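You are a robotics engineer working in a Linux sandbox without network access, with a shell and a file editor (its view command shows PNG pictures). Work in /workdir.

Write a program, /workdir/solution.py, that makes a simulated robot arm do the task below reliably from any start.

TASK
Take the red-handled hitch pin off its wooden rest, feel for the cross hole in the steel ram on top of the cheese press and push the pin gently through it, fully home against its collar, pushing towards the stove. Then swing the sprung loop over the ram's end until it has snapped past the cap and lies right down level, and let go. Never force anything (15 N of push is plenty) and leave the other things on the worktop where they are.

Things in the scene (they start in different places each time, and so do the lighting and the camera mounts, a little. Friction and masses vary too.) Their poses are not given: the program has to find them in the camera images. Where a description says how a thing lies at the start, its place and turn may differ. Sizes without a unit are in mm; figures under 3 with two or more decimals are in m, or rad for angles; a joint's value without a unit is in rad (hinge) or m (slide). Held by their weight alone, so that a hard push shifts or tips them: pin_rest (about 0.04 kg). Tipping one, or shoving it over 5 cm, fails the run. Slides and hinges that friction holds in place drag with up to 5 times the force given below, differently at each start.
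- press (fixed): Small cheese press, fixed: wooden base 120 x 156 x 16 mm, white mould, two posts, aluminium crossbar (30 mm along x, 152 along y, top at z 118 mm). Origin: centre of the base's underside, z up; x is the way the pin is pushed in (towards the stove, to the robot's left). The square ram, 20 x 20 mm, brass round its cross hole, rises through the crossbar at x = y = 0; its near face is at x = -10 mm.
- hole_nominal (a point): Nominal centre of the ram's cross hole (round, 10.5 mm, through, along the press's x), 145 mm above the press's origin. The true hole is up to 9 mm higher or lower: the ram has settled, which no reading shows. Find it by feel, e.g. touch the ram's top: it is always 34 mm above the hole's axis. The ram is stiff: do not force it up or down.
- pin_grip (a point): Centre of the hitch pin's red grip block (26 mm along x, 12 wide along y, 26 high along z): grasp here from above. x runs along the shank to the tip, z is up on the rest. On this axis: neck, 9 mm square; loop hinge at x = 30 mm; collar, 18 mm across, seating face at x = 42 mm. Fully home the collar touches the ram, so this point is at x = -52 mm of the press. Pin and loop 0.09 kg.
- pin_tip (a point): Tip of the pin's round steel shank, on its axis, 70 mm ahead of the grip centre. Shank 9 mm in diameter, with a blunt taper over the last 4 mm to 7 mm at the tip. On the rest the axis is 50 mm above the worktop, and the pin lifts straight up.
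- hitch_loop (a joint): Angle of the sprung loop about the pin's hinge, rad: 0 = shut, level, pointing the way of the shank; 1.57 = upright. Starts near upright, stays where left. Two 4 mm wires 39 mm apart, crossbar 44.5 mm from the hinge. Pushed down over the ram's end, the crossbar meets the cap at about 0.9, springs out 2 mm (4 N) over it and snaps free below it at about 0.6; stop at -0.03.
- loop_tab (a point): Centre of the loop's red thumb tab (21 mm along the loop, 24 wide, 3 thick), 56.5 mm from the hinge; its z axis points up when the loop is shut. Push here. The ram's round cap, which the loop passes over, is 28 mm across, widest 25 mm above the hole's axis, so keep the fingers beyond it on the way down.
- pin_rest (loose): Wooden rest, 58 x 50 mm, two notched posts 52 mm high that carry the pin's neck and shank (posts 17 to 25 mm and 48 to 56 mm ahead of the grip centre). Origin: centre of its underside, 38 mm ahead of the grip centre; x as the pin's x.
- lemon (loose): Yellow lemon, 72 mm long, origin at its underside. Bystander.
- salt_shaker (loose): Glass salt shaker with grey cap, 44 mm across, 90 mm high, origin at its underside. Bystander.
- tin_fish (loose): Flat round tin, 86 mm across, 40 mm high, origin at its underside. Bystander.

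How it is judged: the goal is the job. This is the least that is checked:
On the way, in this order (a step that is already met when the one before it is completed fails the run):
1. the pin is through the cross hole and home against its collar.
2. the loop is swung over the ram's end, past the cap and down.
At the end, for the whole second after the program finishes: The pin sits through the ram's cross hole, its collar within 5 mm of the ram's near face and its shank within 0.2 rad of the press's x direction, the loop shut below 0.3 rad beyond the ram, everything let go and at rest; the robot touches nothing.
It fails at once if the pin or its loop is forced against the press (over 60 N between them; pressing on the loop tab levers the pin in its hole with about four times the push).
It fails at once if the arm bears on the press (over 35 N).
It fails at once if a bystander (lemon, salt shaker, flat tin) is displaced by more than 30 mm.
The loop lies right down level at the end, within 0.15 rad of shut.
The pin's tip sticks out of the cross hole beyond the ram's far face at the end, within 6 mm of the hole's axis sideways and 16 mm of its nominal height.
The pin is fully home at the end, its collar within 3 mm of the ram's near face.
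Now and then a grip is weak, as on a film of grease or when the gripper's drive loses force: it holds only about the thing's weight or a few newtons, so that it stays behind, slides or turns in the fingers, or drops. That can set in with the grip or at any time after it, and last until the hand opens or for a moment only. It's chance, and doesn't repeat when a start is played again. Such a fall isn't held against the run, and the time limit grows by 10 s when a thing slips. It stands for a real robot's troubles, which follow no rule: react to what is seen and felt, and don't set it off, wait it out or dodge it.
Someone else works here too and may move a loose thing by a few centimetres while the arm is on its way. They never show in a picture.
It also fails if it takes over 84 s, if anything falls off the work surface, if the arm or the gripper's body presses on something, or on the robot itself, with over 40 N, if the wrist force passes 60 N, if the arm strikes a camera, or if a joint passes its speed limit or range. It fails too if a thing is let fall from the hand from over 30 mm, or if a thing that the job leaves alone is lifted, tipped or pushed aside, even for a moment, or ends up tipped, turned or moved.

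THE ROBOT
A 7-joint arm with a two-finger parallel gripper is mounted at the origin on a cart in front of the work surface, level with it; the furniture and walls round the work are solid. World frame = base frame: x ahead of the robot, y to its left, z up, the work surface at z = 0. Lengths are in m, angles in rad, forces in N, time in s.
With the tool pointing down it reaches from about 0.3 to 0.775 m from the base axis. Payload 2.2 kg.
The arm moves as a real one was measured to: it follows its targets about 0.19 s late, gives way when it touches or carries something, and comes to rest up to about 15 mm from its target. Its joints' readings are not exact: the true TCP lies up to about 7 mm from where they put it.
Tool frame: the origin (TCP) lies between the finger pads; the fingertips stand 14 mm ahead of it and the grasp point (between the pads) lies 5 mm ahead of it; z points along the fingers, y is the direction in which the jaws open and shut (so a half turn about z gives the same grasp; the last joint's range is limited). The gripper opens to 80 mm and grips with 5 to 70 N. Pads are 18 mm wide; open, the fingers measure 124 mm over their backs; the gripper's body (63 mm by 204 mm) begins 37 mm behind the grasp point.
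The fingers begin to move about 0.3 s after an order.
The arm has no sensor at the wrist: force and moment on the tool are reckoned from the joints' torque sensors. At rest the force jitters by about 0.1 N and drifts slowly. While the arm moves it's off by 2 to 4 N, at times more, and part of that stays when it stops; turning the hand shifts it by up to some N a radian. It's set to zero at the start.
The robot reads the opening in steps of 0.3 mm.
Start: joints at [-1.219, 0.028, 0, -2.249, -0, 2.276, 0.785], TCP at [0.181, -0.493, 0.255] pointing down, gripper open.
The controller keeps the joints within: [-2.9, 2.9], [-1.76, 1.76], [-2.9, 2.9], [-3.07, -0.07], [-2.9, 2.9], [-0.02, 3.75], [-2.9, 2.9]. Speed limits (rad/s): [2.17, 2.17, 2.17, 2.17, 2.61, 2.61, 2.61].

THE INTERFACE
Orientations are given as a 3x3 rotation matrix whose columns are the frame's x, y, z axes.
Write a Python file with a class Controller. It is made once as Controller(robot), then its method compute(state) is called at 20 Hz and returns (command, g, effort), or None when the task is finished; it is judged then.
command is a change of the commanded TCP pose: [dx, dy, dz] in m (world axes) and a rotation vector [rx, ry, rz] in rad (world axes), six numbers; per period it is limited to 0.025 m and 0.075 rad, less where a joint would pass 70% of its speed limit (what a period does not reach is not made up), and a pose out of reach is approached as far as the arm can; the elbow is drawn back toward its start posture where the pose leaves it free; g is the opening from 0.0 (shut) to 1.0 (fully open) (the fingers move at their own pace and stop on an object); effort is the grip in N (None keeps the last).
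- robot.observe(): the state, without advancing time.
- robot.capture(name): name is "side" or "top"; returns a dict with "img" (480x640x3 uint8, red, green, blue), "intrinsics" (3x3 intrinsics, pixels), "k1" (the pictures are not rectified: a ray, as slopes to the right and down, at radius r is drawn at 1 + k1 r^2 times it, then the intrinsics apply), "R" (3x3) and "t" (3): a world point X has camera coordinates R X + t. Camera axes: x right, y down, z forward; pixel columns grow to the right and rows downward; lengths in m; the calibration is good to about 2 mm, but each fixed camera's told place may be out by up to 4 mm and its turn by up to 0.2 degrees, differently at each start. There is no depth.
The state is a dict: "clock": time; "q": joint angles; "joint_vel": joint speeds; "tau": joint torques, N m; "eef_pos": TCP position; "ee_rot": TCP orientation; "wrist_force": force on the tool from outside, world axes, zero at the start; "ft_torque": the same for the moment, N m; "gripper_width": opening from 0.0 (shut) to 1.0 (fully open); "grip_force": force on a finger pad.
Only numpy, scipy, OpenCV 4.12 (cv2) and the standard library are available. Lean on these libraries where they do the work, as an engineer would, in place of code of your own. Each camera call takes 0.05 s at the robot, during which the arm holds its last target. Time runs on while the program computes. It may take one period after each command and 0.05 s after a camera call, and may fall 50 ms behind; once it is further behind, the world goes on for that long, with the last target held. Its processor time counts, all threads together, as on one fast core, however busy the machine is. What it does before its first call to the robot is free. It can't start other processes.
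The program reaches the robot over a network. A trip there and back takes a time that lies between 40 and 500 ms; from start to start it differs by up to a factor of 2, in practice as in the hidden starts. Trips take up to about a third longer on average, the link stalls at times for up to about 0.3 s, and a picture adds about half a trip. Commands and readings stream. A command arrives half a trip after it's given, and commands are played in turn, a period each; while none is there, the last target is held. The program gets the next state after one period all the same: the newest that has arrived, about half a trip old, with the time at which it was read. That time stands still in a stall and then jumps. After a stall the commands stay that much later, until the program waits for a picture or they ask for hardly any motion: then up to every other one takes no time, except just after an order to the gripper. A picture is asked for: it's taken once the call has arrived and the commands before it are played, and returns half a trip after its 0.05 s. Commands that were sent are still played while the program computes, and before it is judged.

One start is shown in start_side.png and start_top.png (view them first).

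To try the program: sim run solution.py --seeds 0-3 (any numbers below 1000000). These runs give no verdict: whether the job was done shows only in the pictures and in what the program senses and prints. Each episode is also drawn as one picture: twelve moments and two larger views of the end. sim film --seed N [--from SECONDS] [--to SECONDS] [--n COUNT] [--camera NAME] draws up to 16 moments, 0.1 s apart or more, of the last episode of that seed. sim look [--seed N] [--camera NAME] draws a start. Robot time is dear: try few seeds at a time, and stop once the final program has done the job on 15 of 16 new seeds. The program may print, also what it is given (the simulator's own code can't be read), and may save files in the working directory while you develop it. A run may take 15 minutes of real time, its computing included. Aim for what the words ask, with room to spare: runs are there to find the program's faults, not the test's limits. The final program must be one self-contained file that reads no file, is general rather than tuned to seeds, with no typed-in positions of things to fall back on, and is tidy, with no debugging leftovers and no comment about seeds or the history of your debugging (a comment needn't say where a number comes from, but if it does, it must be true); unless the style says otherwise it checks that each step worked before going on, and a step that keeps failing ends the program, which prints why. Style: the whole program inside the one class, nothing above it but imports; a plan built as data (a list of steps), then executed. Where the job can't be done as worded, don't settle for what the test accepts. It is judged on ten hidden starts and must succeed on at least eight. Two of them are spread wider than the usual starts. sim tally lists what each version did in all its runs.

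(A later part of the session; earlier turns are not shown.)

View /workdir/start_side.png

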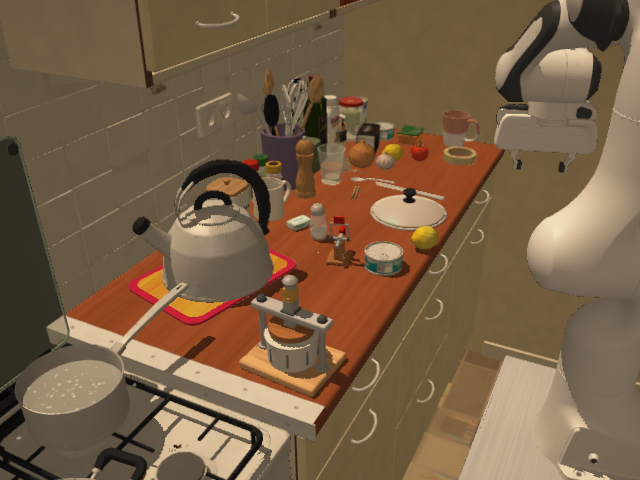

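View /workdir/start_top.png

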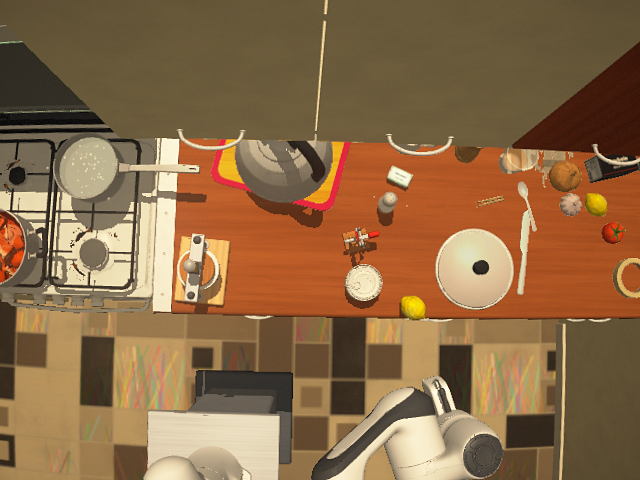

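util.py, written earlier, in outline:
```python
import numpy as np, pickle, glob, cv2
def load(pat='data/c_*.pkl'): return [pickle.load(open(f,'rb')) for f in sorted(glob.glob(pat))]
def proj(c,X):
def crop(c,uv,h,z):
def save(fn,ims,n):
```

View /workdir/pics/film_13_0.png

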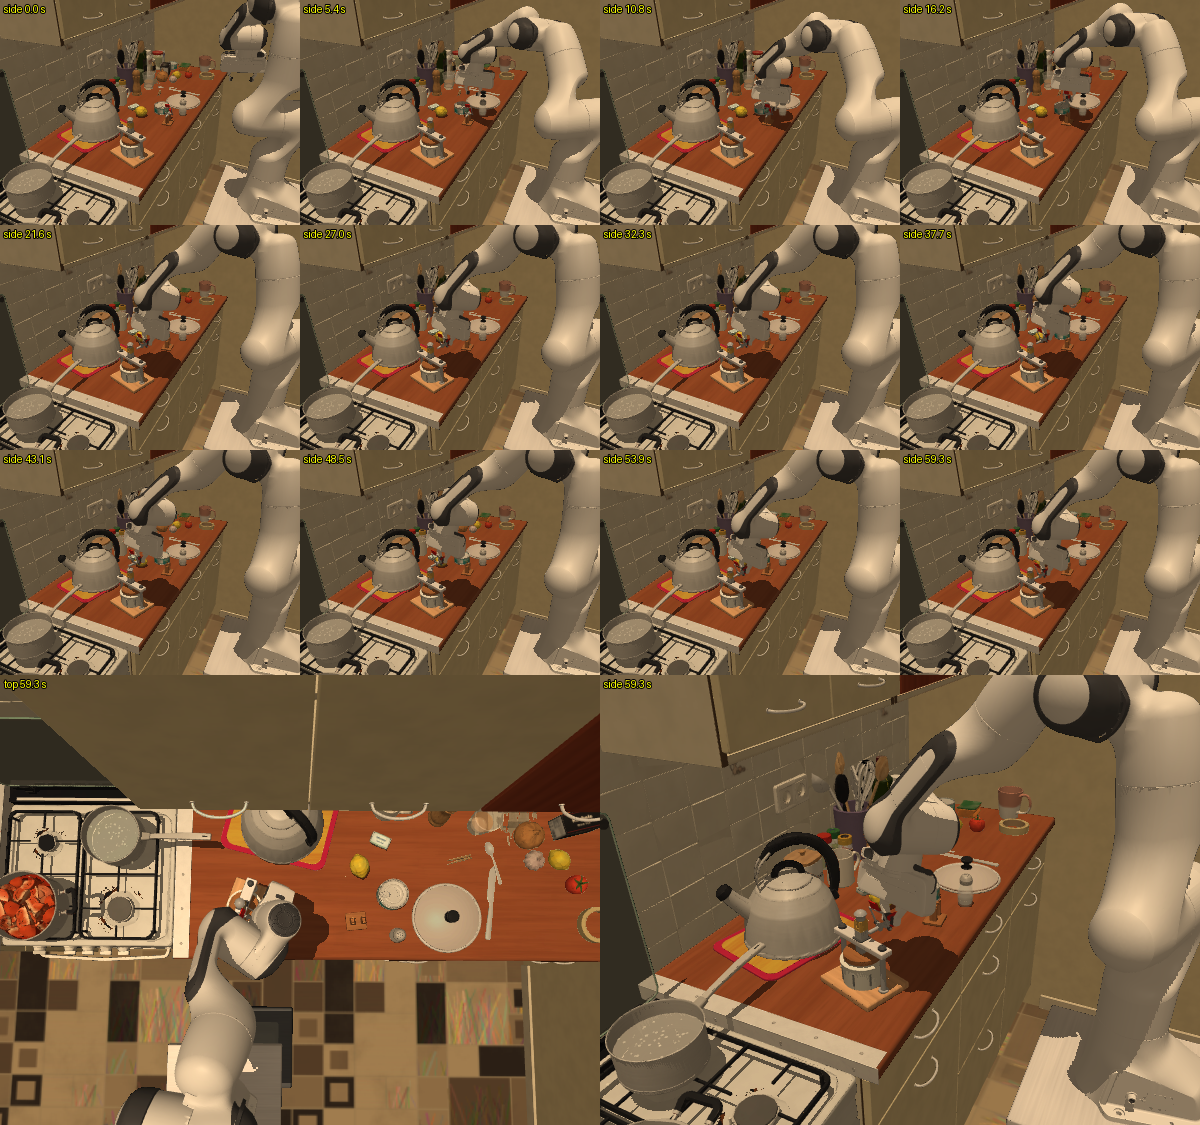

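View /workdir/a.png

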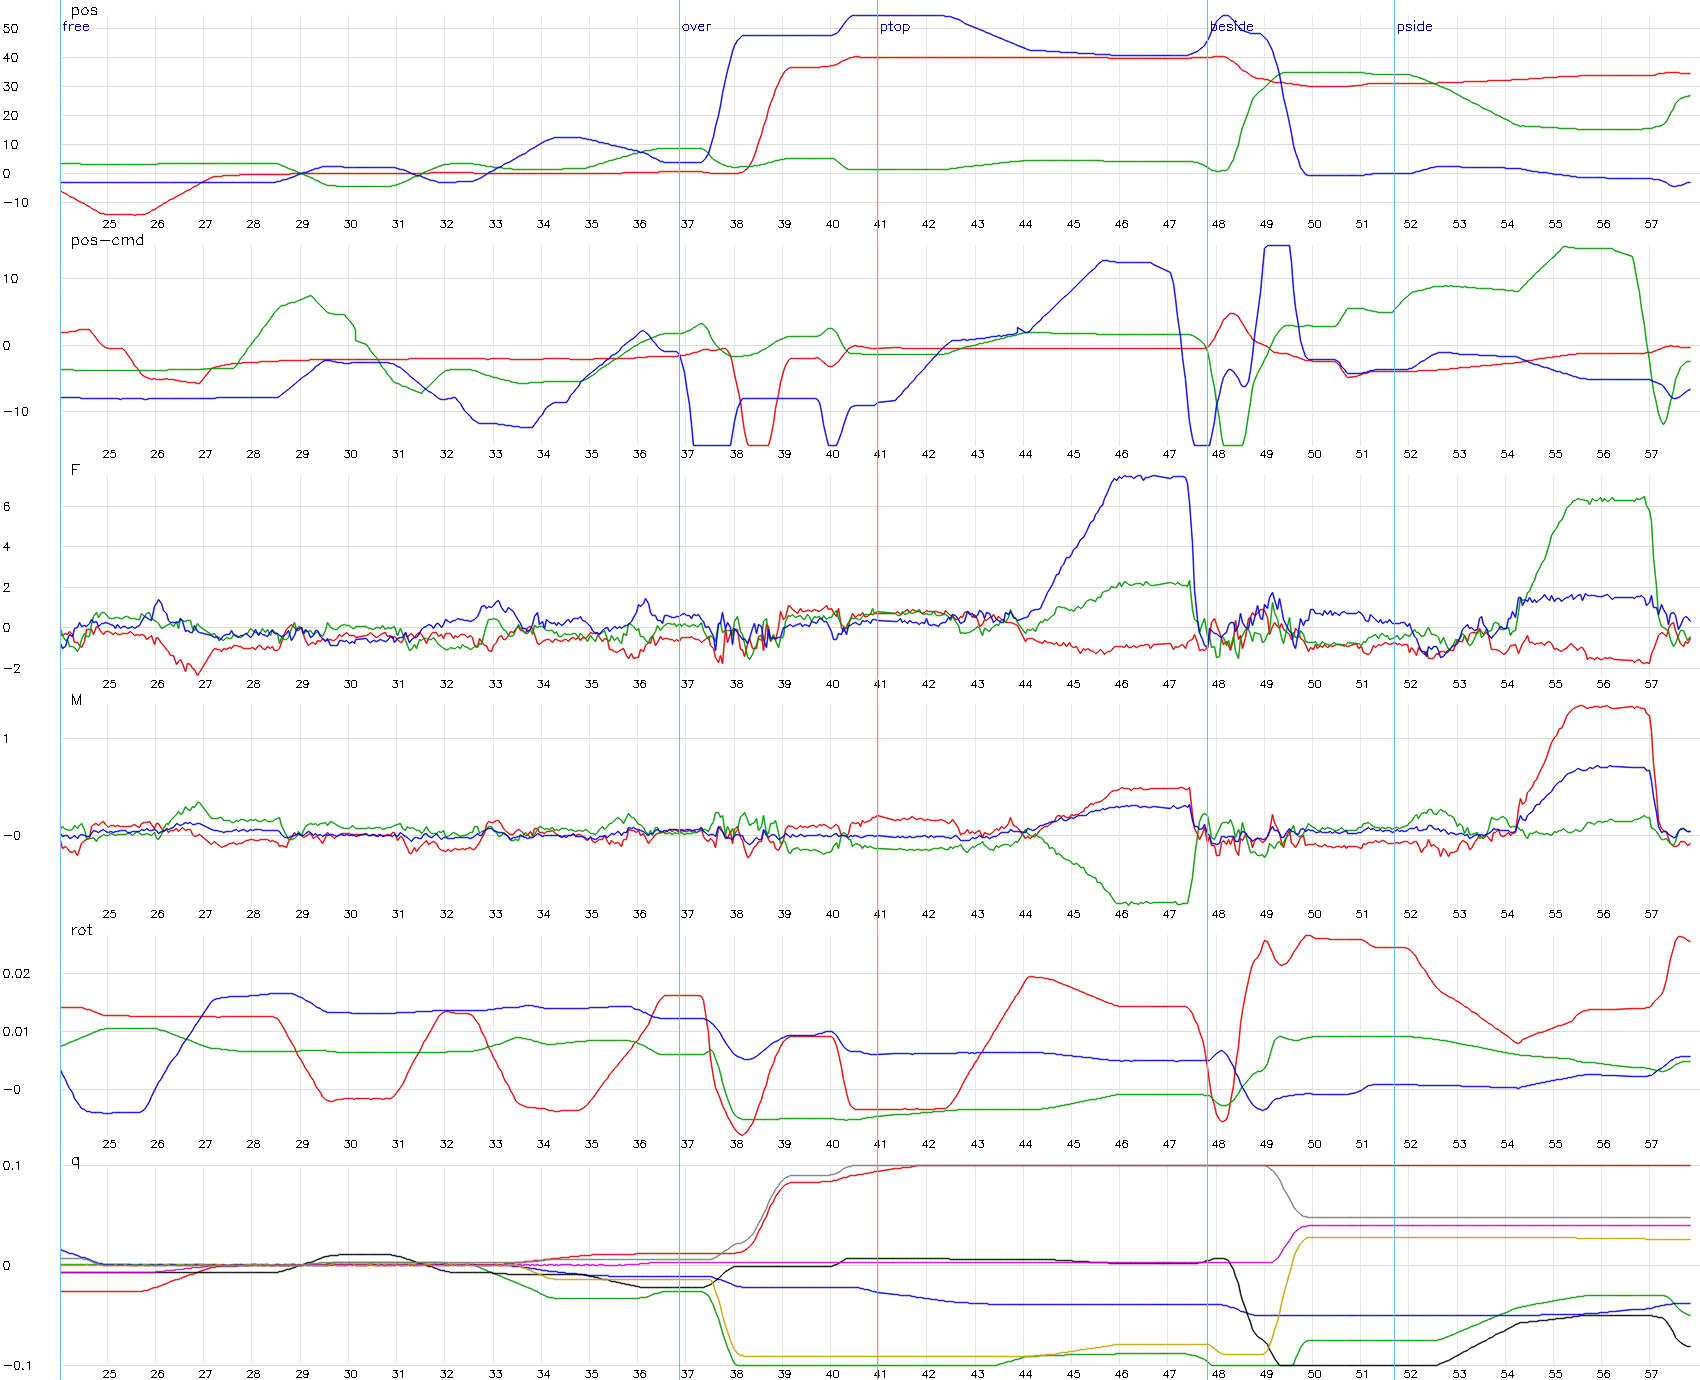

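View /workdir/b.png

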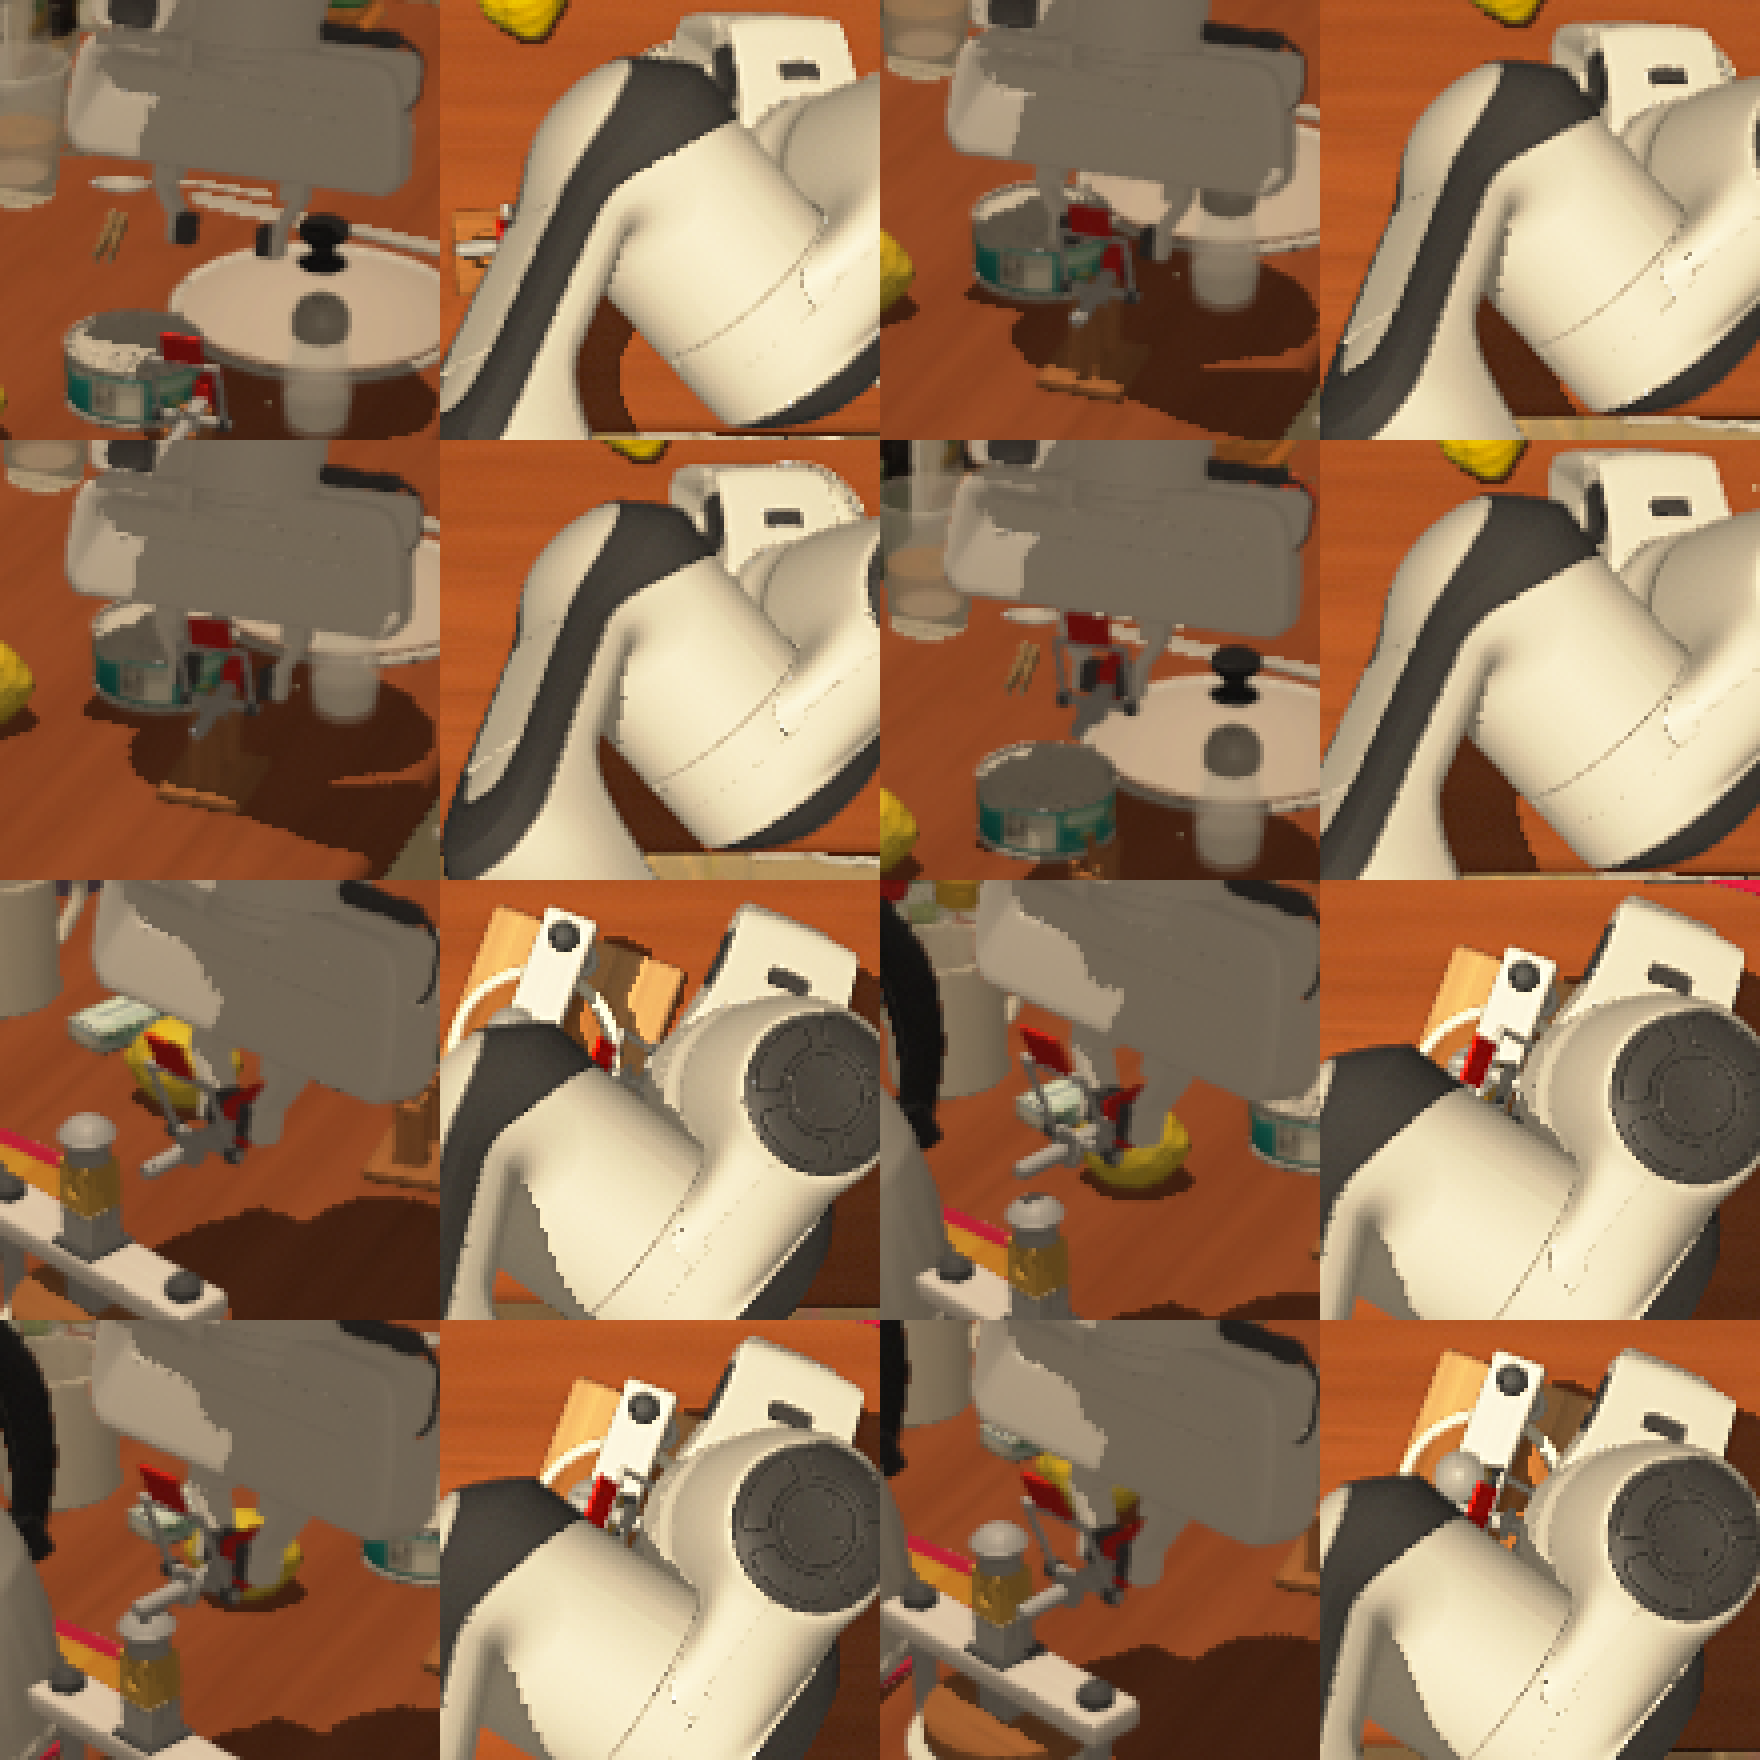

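```bash
cd /workdir; cat > kin.py <<'E'
import numpy as np
from scipy.spatial.transform import Rotation
DH=[(0,.333,0),(0,0,-1),(0,.316,1),(.0825,0,1),(-.0825,.384,-1),(0,0,1),(.088,0,1)]
def fk(q,L=.2054):
    R=np.eye(3);p=np.zeros(3);Z=[];P=[]
    for (a,d,al),t in zip(DH,q):
        ca,sa=np.cos(al*np.pi/2),al; c,s=np.cos(t),np.sin(t)
        p=p+R@[a,-sa*d,ca*d]; R=R@np.array([[c,-s,0],[s*ca,c*ca,-sa],[s*sa,c*sa,ca]]); Z.append(R[:,2]);P.append(p)
    p=p+L*R[:,2]; R=R@Rotation.from_rotvec([0,0,-np.pi/4]).as_matrix(); Z=np.array(Z)
    return p,R,np.r_[np.cross(Z,p-np.array(P)).T,Z.T]
E
cat > t3.py <<'E'
from util import *; from kin import *
np.set_printoptions(suppress=True,precision=4,linewidth=160)
log,pics=load('data/e_*.pkl')[-1]
for l in log[::200]:
    p,R,J=fk(l['q']); print(l['q'],R.T@(l['eef_pos']-p),Rotation.from_matrix(R.T@l['ee_rot']).as_rotvec())
L=log; A=lambda k:np.array([l[k] for l in L]); t=A('clock'); print(np.unique(np.diff(t).round(3),return_counts=True))
E=[];N=[]
for l in L:
    p,R,J=fk(l['q']); E.append(np.linalg.pinv(J)@np.r_[l['cmd']-l['eef_pos'],Rotation.from_matrix(l['Rc']@l['ee_rot'].T).as_rotvec()])
    n=np.linalg.svd(J)[2][-1]; n*=np.sign(n[0]); N.append(n@(l['q']-log[0]['q']))
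print(n,N[::50])
E=np.array(E); q=A('q'); dq=np.gradient(q,axis=0)*20
plot('a.png',t,[('j%d err mrad, vel'%(i+1),np.c_[(E[:,i]*1000).clip(-25,25),(dq[:,i]*200).clip(-8,8)]) for i in range(7)],tags=list(A('tag')))
E
python3 t3.py
```

View /workdir/a.png

```text
[-1.2191  0.03    0.0001 -2.2498 -0.      2.2759  0.7854] [ 0.     -0.      0.0002] [ 0. -0.  0.]
[-0.8254  0.7714  0.1215 -1.627   0.0991  2.1915 -1.6556] [0.     0.     0.0002] [-0.  0.  0.]
[-0.4994  0.2261  0.1578 -2.293   0.3423  2.4678 -1.0792] [ 0.     -0.      0.0002] [0. 0. 0.]
[-0.4551  0.2224  0.1142 -2.2952  0.3541  2.4678 -1.0831] [ 0.     -0.      0.0002] [-0.  0.  0.]
[-0.352   0.1095  0.0777 -2.2821  0.357   2.3766 -0.9866] [ 0.     -0.      0.0002] [0. 0. 0.]
[-0.3378  0.1506  0.0633 -2.3832  0.3932  2.4957 -1.0383] [ 0.     -0.      0.0002] [0. 0. 0.]
(array([0.   , 0.025, 0.033, 0.042, 0.05 , 0.058, 0.167, 0.183, 0.217, 0.25 , 0.333, 0.342, 0.358, 0.375, 0.767]), array([ 11,   1,   2, 244, 578, 245,   1,   1,   1,   1,   2,   3,   1,   2,   1]))
[ 0.6922 -0.006  -0.6853  0.0128  0.1818 -0.0425 -0.1272] [np.float64(0.0), np.float64(0.30739670260609964), np.float64(0.6223537988503092), np.float64(0.8462263947886333), np.float64(0.909177978499942), np.float64(0.9202092491760836), np.float64(0.8187525190219309), np.float64(0.7454849973897375), np.float64(0.7504693730417238), np.float64(0.7843323011491183), np.float64(0.8045634599725138), np.float64(0.8069875192346896), np.float64(0.8063898007113481), np.float64(0.7672763221957813), np.float64(0.7812456661412601), np.float64(0.7023421259069517), np.float64(0.7165462401654078), np.float64(0.7530887444927216), np.float64(0.7452942013525832), np.float64(0.8210520230607744), np.float64(0.827918889182581), np.float64(0.8799414699427006)]
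```

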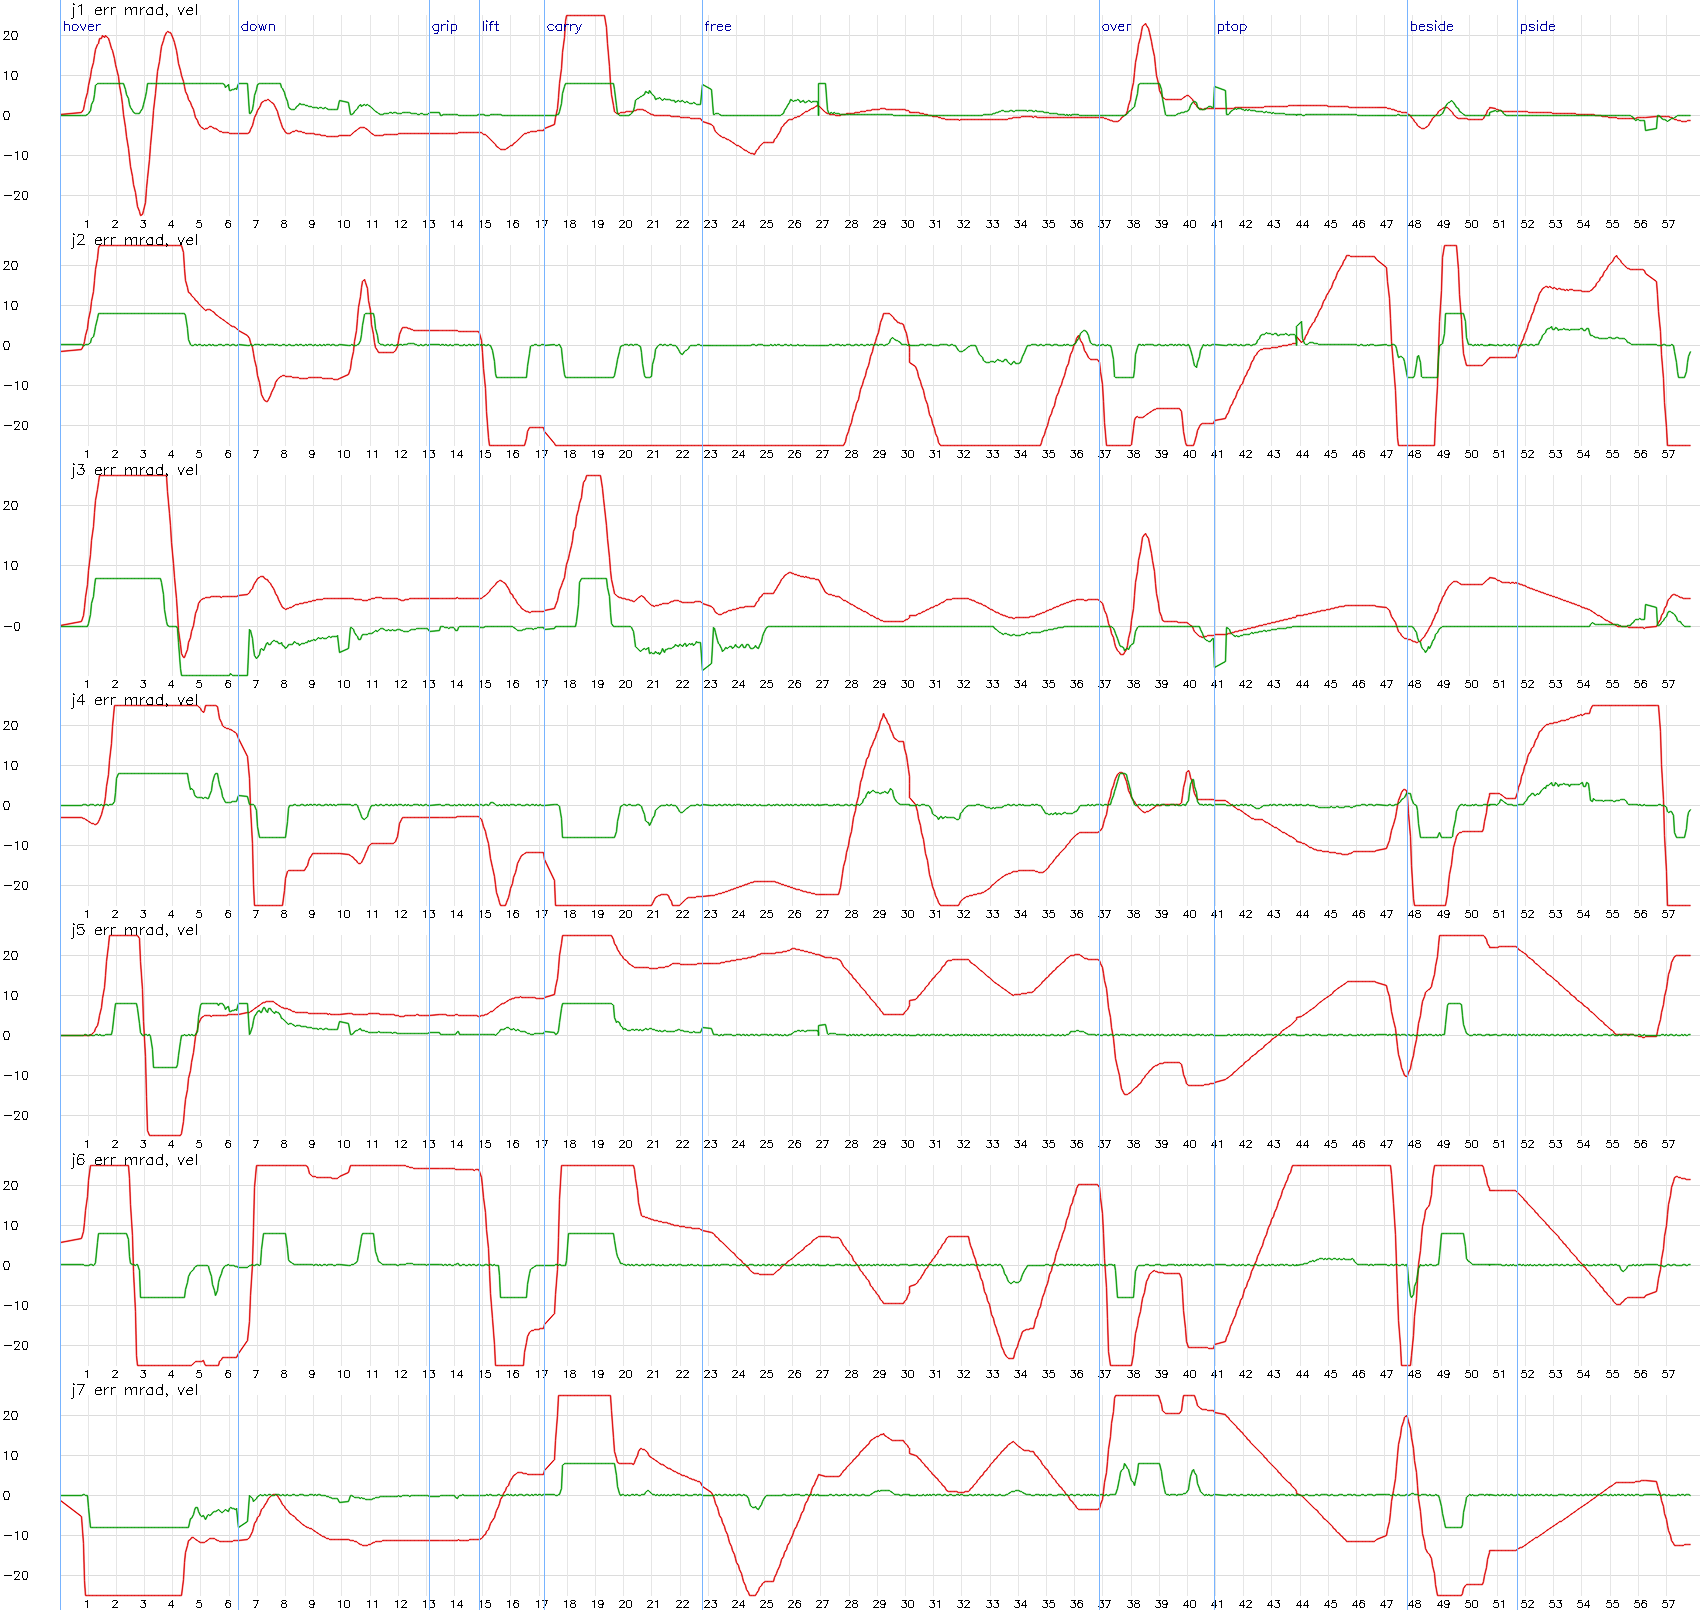

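```bash
cd /workdir; cat > t4.py <<'E'
from util import *; from kin import *
from scipy.optimize import least_squares
np.set_printoptions(suppress=True,precision=3,linewidth=160)
log,pics=load('data/e_*.pkl')[-1]
L=log; A=lambda k:np.array([l[k] for l in L]); t=A('clock'); q=A('q'); V=A('joint_vel')
q0=np.array([-1.219, 0.028, 0, -2.249, -0, 2.276, 0.785])
Js=np.array([fk(x,.2056)[2] for x in q]); Jp=np.linalg.pinv(Js)
from scipy.ndimage import uniform_filter1d as uf
V=uf(V,3,axis=0); acc=np.gradient(V,axis=0)*20
F=A('wrist_force'); tag=A('tag'); load_=(t>14.9)*1.
ok=~((t>44)&(t<47.8)|(t>54.1))
Kq=np.array([40,30,50,25,35,25,10.])
for lag in range(2,9):
    idx=np.clip(np.arange(len(t))-lag,0,None)
    ex=np.array([np.r_[L[j]['cmd']-L[i]['eef_pos'],Rotation.from_matrix(L[j]['Rc']@L[i]['ee_rot'].T).as_rotvec()] for i,j in enumerate(idx)])
    eq=np.einsum('nij,nj->ni',Jp,ex)
    tl=np.einsum('nji,nj->ni',Js[:,:3],ex[:,:3]); tr=np.einsum('nji,nj->ni',Js[:,3:],ex[:,3:])
    vx=np.einsum('nij,nj->ni',Js,V); dl=np.einsum('nji,nj->ni',Js[:,:3],vx[:,:3])
    good=np.array([np.all(abs(np.diff(t[max(0,i-10):i+2])-.05)<.02) for i in range(len(t))])&ok
    print('lag',lag)
    for j in (1,3,5):
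        m=good&(abs(V[:,j])>.004)&(abs(V).max(1)<.25)
        X=np.c_[-tl[:,j],-tr[:,j],np.sign(V[:,j]),V[:,j],dl[:,j],np.ones(len(t)),load_][m]; y=Kq[j]*eq[m,j]
        c=np.linalg.lstsq(X,y,rcond=None)[0]; print(j+1,m.sum(),c,np.std(y-X@c))
lag=4
idx=np.clip(np.arange(len(t))-lag,0,None)
ex=np.array([np.r_[L[j]['cmd']-L[i]['eef_pos'],Rotation.from_matrix(L[j]['Rc']@L[i]['ee_rot'].T).as_rotvec()] for i,j in enumerate(idx)])
T=np.einsum('nji,nj->ni',Js,ex*[400,400,400,15,15,15])+Kq*np.einsum('nij,nj->ni',Jp,ex)
plot('a.png',t,[('j%d'%(i+1),np.c_[T[:,i].clip(-3,3),(V[:,i]*40).clip(-1,1)]) for i in range(7)],tags=list(A('tag')))
E
python3 t4.py
```

View /workdir/a.png

```text
lag 2
2 256 [-76.476   2.143   0.343   7.402 -23.752  -0.207  -0.033] 0.20197015635584953
4 266 [-34.389   0.652   0.299   8.359 -18.722   0.004  -0.158] 0.18082321514169997
6 152 [204.882  23.823   0.918   4.015  23.665   0.181   0.129] 0.07791080000619617
lag 3
2 256 [-48.569  -0.621   0.375   6.3   -15.453  -0.22   -0.064] 0.17983850450865174
4 266 [  2.701   1.021   0.35    7.446 -12.818   0.052  -0.126] 0.1469388141954064
6 152 [194.156  17.313   0.83    3.52   24.854   0.157   0.09 ] 0.04734979480623406
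lag 4
2 256 [ 0.116 -2.198  0.432  5.077 -6.827 -0.269 -0.124] 0.15865935658833066
4 266 [61.547  1.18   0.43   6.326 -7.247  0.121 -0.068] 0.11704633513538747
6 152 [212.387   9.936   0.737   3.004  31.327   0.143   0.034] 0.03279233266952977
lag 5
2 256 [58.106 -1.654  0.494  3.917 -2.575 -0.338 -0.207] 0.14058910406977018
4 266 [95.669  3.153  0.475  5.111 -8.915  0.163 -0.017] 0.0997882109600198
6 152 [239.226   2.731   0.645   2.408  36.098   0.133  -0.024] 0.03934341964241618
lag 6
2 256 [85.912 -0.011  0.51   2.883 -5.728 -0.362 -0.266] 0.13992663912878406
4 266 [ 49.95    7.299   0.411   4.051 -16.009   0.124  -0.039] 0.09812807566387566
6 152 [255.446  -4.174   0.551   1.678  35.787   0.119  -0.071] 0.054385123824652326
lag 7
2 256 [ 66.449   0.399   0.471   1.724 -10.718  -0.319  -0.26 ] 0.15762221192747392
4 266 [  6.384  10.073   0.35    2.924 -18.2     0.09   -0.078] 0.09968556590370387
6 152 [256.841 -10.744   0.456   0.818  31.502   0.096  -0.102] 0.07067662516153574
lag 8
2 256 [ 22.902  -0.502   0.409   0.277 -11.47   -0.248  -0.211] 0.17681749970402483
4 266 [-15.486  11.383   0.316   1.649 -17.015   0.079  -0.106] 0.10216771739289794
6 152 [244.746 -16.074   0.373  -0.132  25.699   0.067  -0.112] 0.08719540585045717
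```

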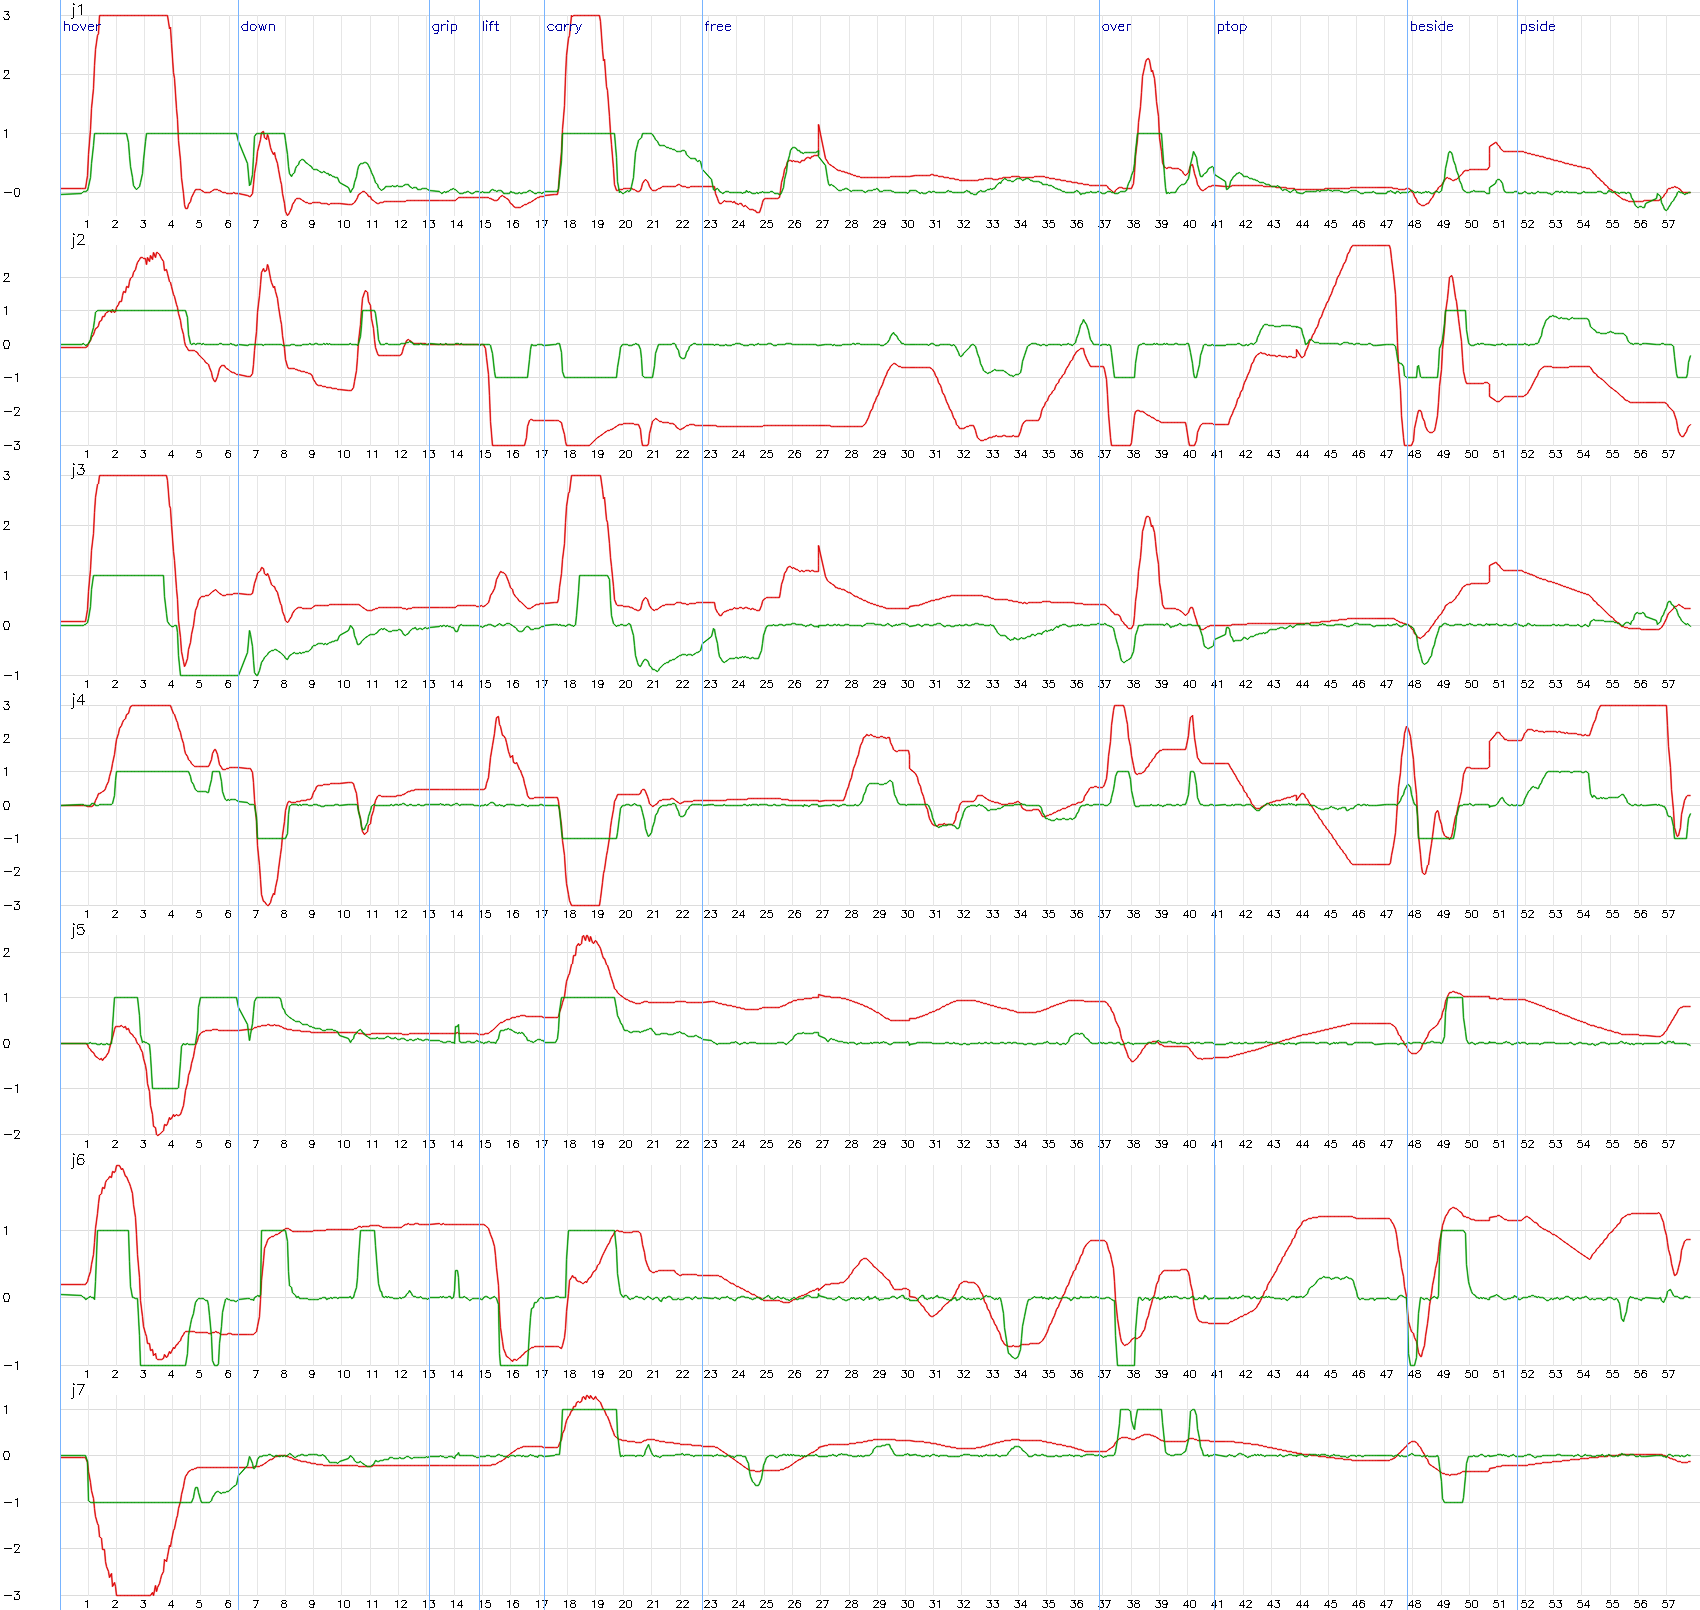

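```bash
cd /workdir; cat > armsim.py <<'E'
"""Rough offline stand-in for the arm, fitted to logged runs."""
import numpy as np
from kin import fk
from scipy.spatial.transform import Rotation as Ro
Q0=np.array([-1.219, 0.028, 0, -2.249, -0, 2.276, 0.785])
Kq=np.array([40,30,50,25,35,25,10.]); Kx=np.array([400,400,400,15,15,15.]); Dq=np.array([4,6,5,5,3,2,1.]); Dx=np.array([37,37,37,2,2,2.])
def ik(q,p,R,pull):
    for it in range(2):
        p0,R0,J=fk(q,.2056); Jp=np.linalg.pinv(J)
        q=q+Jp@np.r_[p-p0,Ro.from_matrix(R@R0.T).as_rotvec()]
        if it==0: q=q+pull*(np.eye(7)-Jp@J)@(Q0-q)
    return q
def step(q,v,qd,J,f,b,F,ks=1,ds=1,dt=.05):
    K=J.T@(ks*Kx[:,None]*J)+np.diag(Kq); D=ds*(J.T@(Dx[:,None]*J)+np.diag(Dq))+dt*K*.5
    t=K@(qd-q)+b+J[:3].T@F; v=v.copy()
    for _ in range(12):
        for i in range(7):
            r=t[i]-D[i]@v+D[i,i]*v[i]; v[i]=np.sign(r)*max(abs(r)-f[i],0)/D[i,i]
    return q+v*dt,v
E
cat > t5.py <<'E'
from util import *; from armsim import *
from scipy.optimize import least_squares
import sys
np.set_printoptions(suppress=True,precision=3,linewidth=160)
log,pics=load('data/e_*.pkl')[-1]
L=log; A=lambda k:np.array([l[k] for l in L]); t=A('clock'); q=A('q'); V=A('joint_vel')
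Js=np.array([fk(x,.2056)[2] for x in q])
tt=np.arange(0,44,.05); I=np.searchsorted(t,tt,'right')-1
qm=np.stack([np.interp(tt,t,q[:,j]) for j in range(7)],1); vm=np.gradient(qm,axis=0)*20
for pull in (.01,.02,.03,.05):
  qd=[Q0]
  for i in I: qd.append(ik(qd[-1],L[i]['cmd'],L[i]['Rc'],pull))
  qd=np.array(qd[1:]); J=Js[I]; print(pull,(qd-qm)[[150,250,440,600,800],0])
  lag=3; e=qd[np.clip(np.arange(len(tt))-lag,0,None)]-qm
  T=np.einsum('nji,nj->ni',J,Kx*np.einsum('nij,nj->ni',J,e))+Kq*e+(tt>15.3)[:,None]*J[:,2]*-.9
  Dv=np.einsum('nji,nj->ni',J,Dx*np.einsum('nij,nj->ni',J,vm))+Dq*vm
  for j in range(7):
    m=(abs(vm[:,j])>.005)&(abs(vm).max(1)<.3)
    X=np.c_[np.sign(vm[:,j]),Dv[:,j],np.ones(len(tt))][m]; c=np.linalg.lstsq(X,T[m,j],rcond=None)[0]; print('  ',j+1,m.sum(),c,np.std(T[m,j]-X@c).round(3))
E
python3 t5.py
```

```text
0.01 [-0.285 -0.363 -0.692 -0.704 -0.722]
   1 319 [-10.684   3.736 -10.684] 9.437
   2 196 [-0.669  0.482  9.492] 4.084
   3 302 [-4.638 -1.981 22.003] 9.442
   4 189 [ 2.822  0.192 -7.436] 2.598
   5 194 [-2.323  2.067 -8.364] 1.844
   6 118 [ 0.525  0.326 -2.807] 1.383
   7 148 [0.33  2.911 1.537] 0.579
0.02 [-0.302 -0.376 -0.7   -0.711 -0.648]
   1 319 [-10.512   3.653 -10.512] 8.851
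   2 196 [-0.884  0.519  9.357] 4.645
   3 302 [-4.57  -2.122 22.155] 8.539
   4 189 [ 2.691  0.516 -7.593] 2.522
   5 194 [-2.271  2.604 -8.964] 1.875
   6 118 [ 0.386 -0.009 -3.056] 1.427
   7 148 [0.246 2.988 1.544] 0.61
0.03 [-0.308 -0.379 -0.705 -0.715 -0.6  ]
   1 319 [-10.39   3.71 -10.39] 8.587
   2 196 [-0.941  0.606  9.268] 4.825
   3 302 [-4.421 -2.293 22.243] 8.165
   4 189 [ 2.594  0.661 -7.623] 2.526
   5 194 [-2.148  2.926 -9.3  ] 1.868
   6 118 [ 0.327 -0.142 -3.124] 1.413
   7 148 [0.201 3.011 1.537] 0.63
0.05 [-0.312 -0.381 -0.714 -0.722 -0.551]
   1 319 [-10.279   3.903 -10.279] 8.388
   2 196 [-0.957  0.728  9.219] 4.948
   3 302 [-4.244 -2.396 22.337] 7.899
   4 189 [ 2.512  0.78  -7.64 ] 2.623
   5 194 [-1.977  3.214 -9.664] 1.876
   6 118 [ 0.257 -0.247 -3.161] 1.385
   7 148 [0.162 3.032 1.523] 0.656
```

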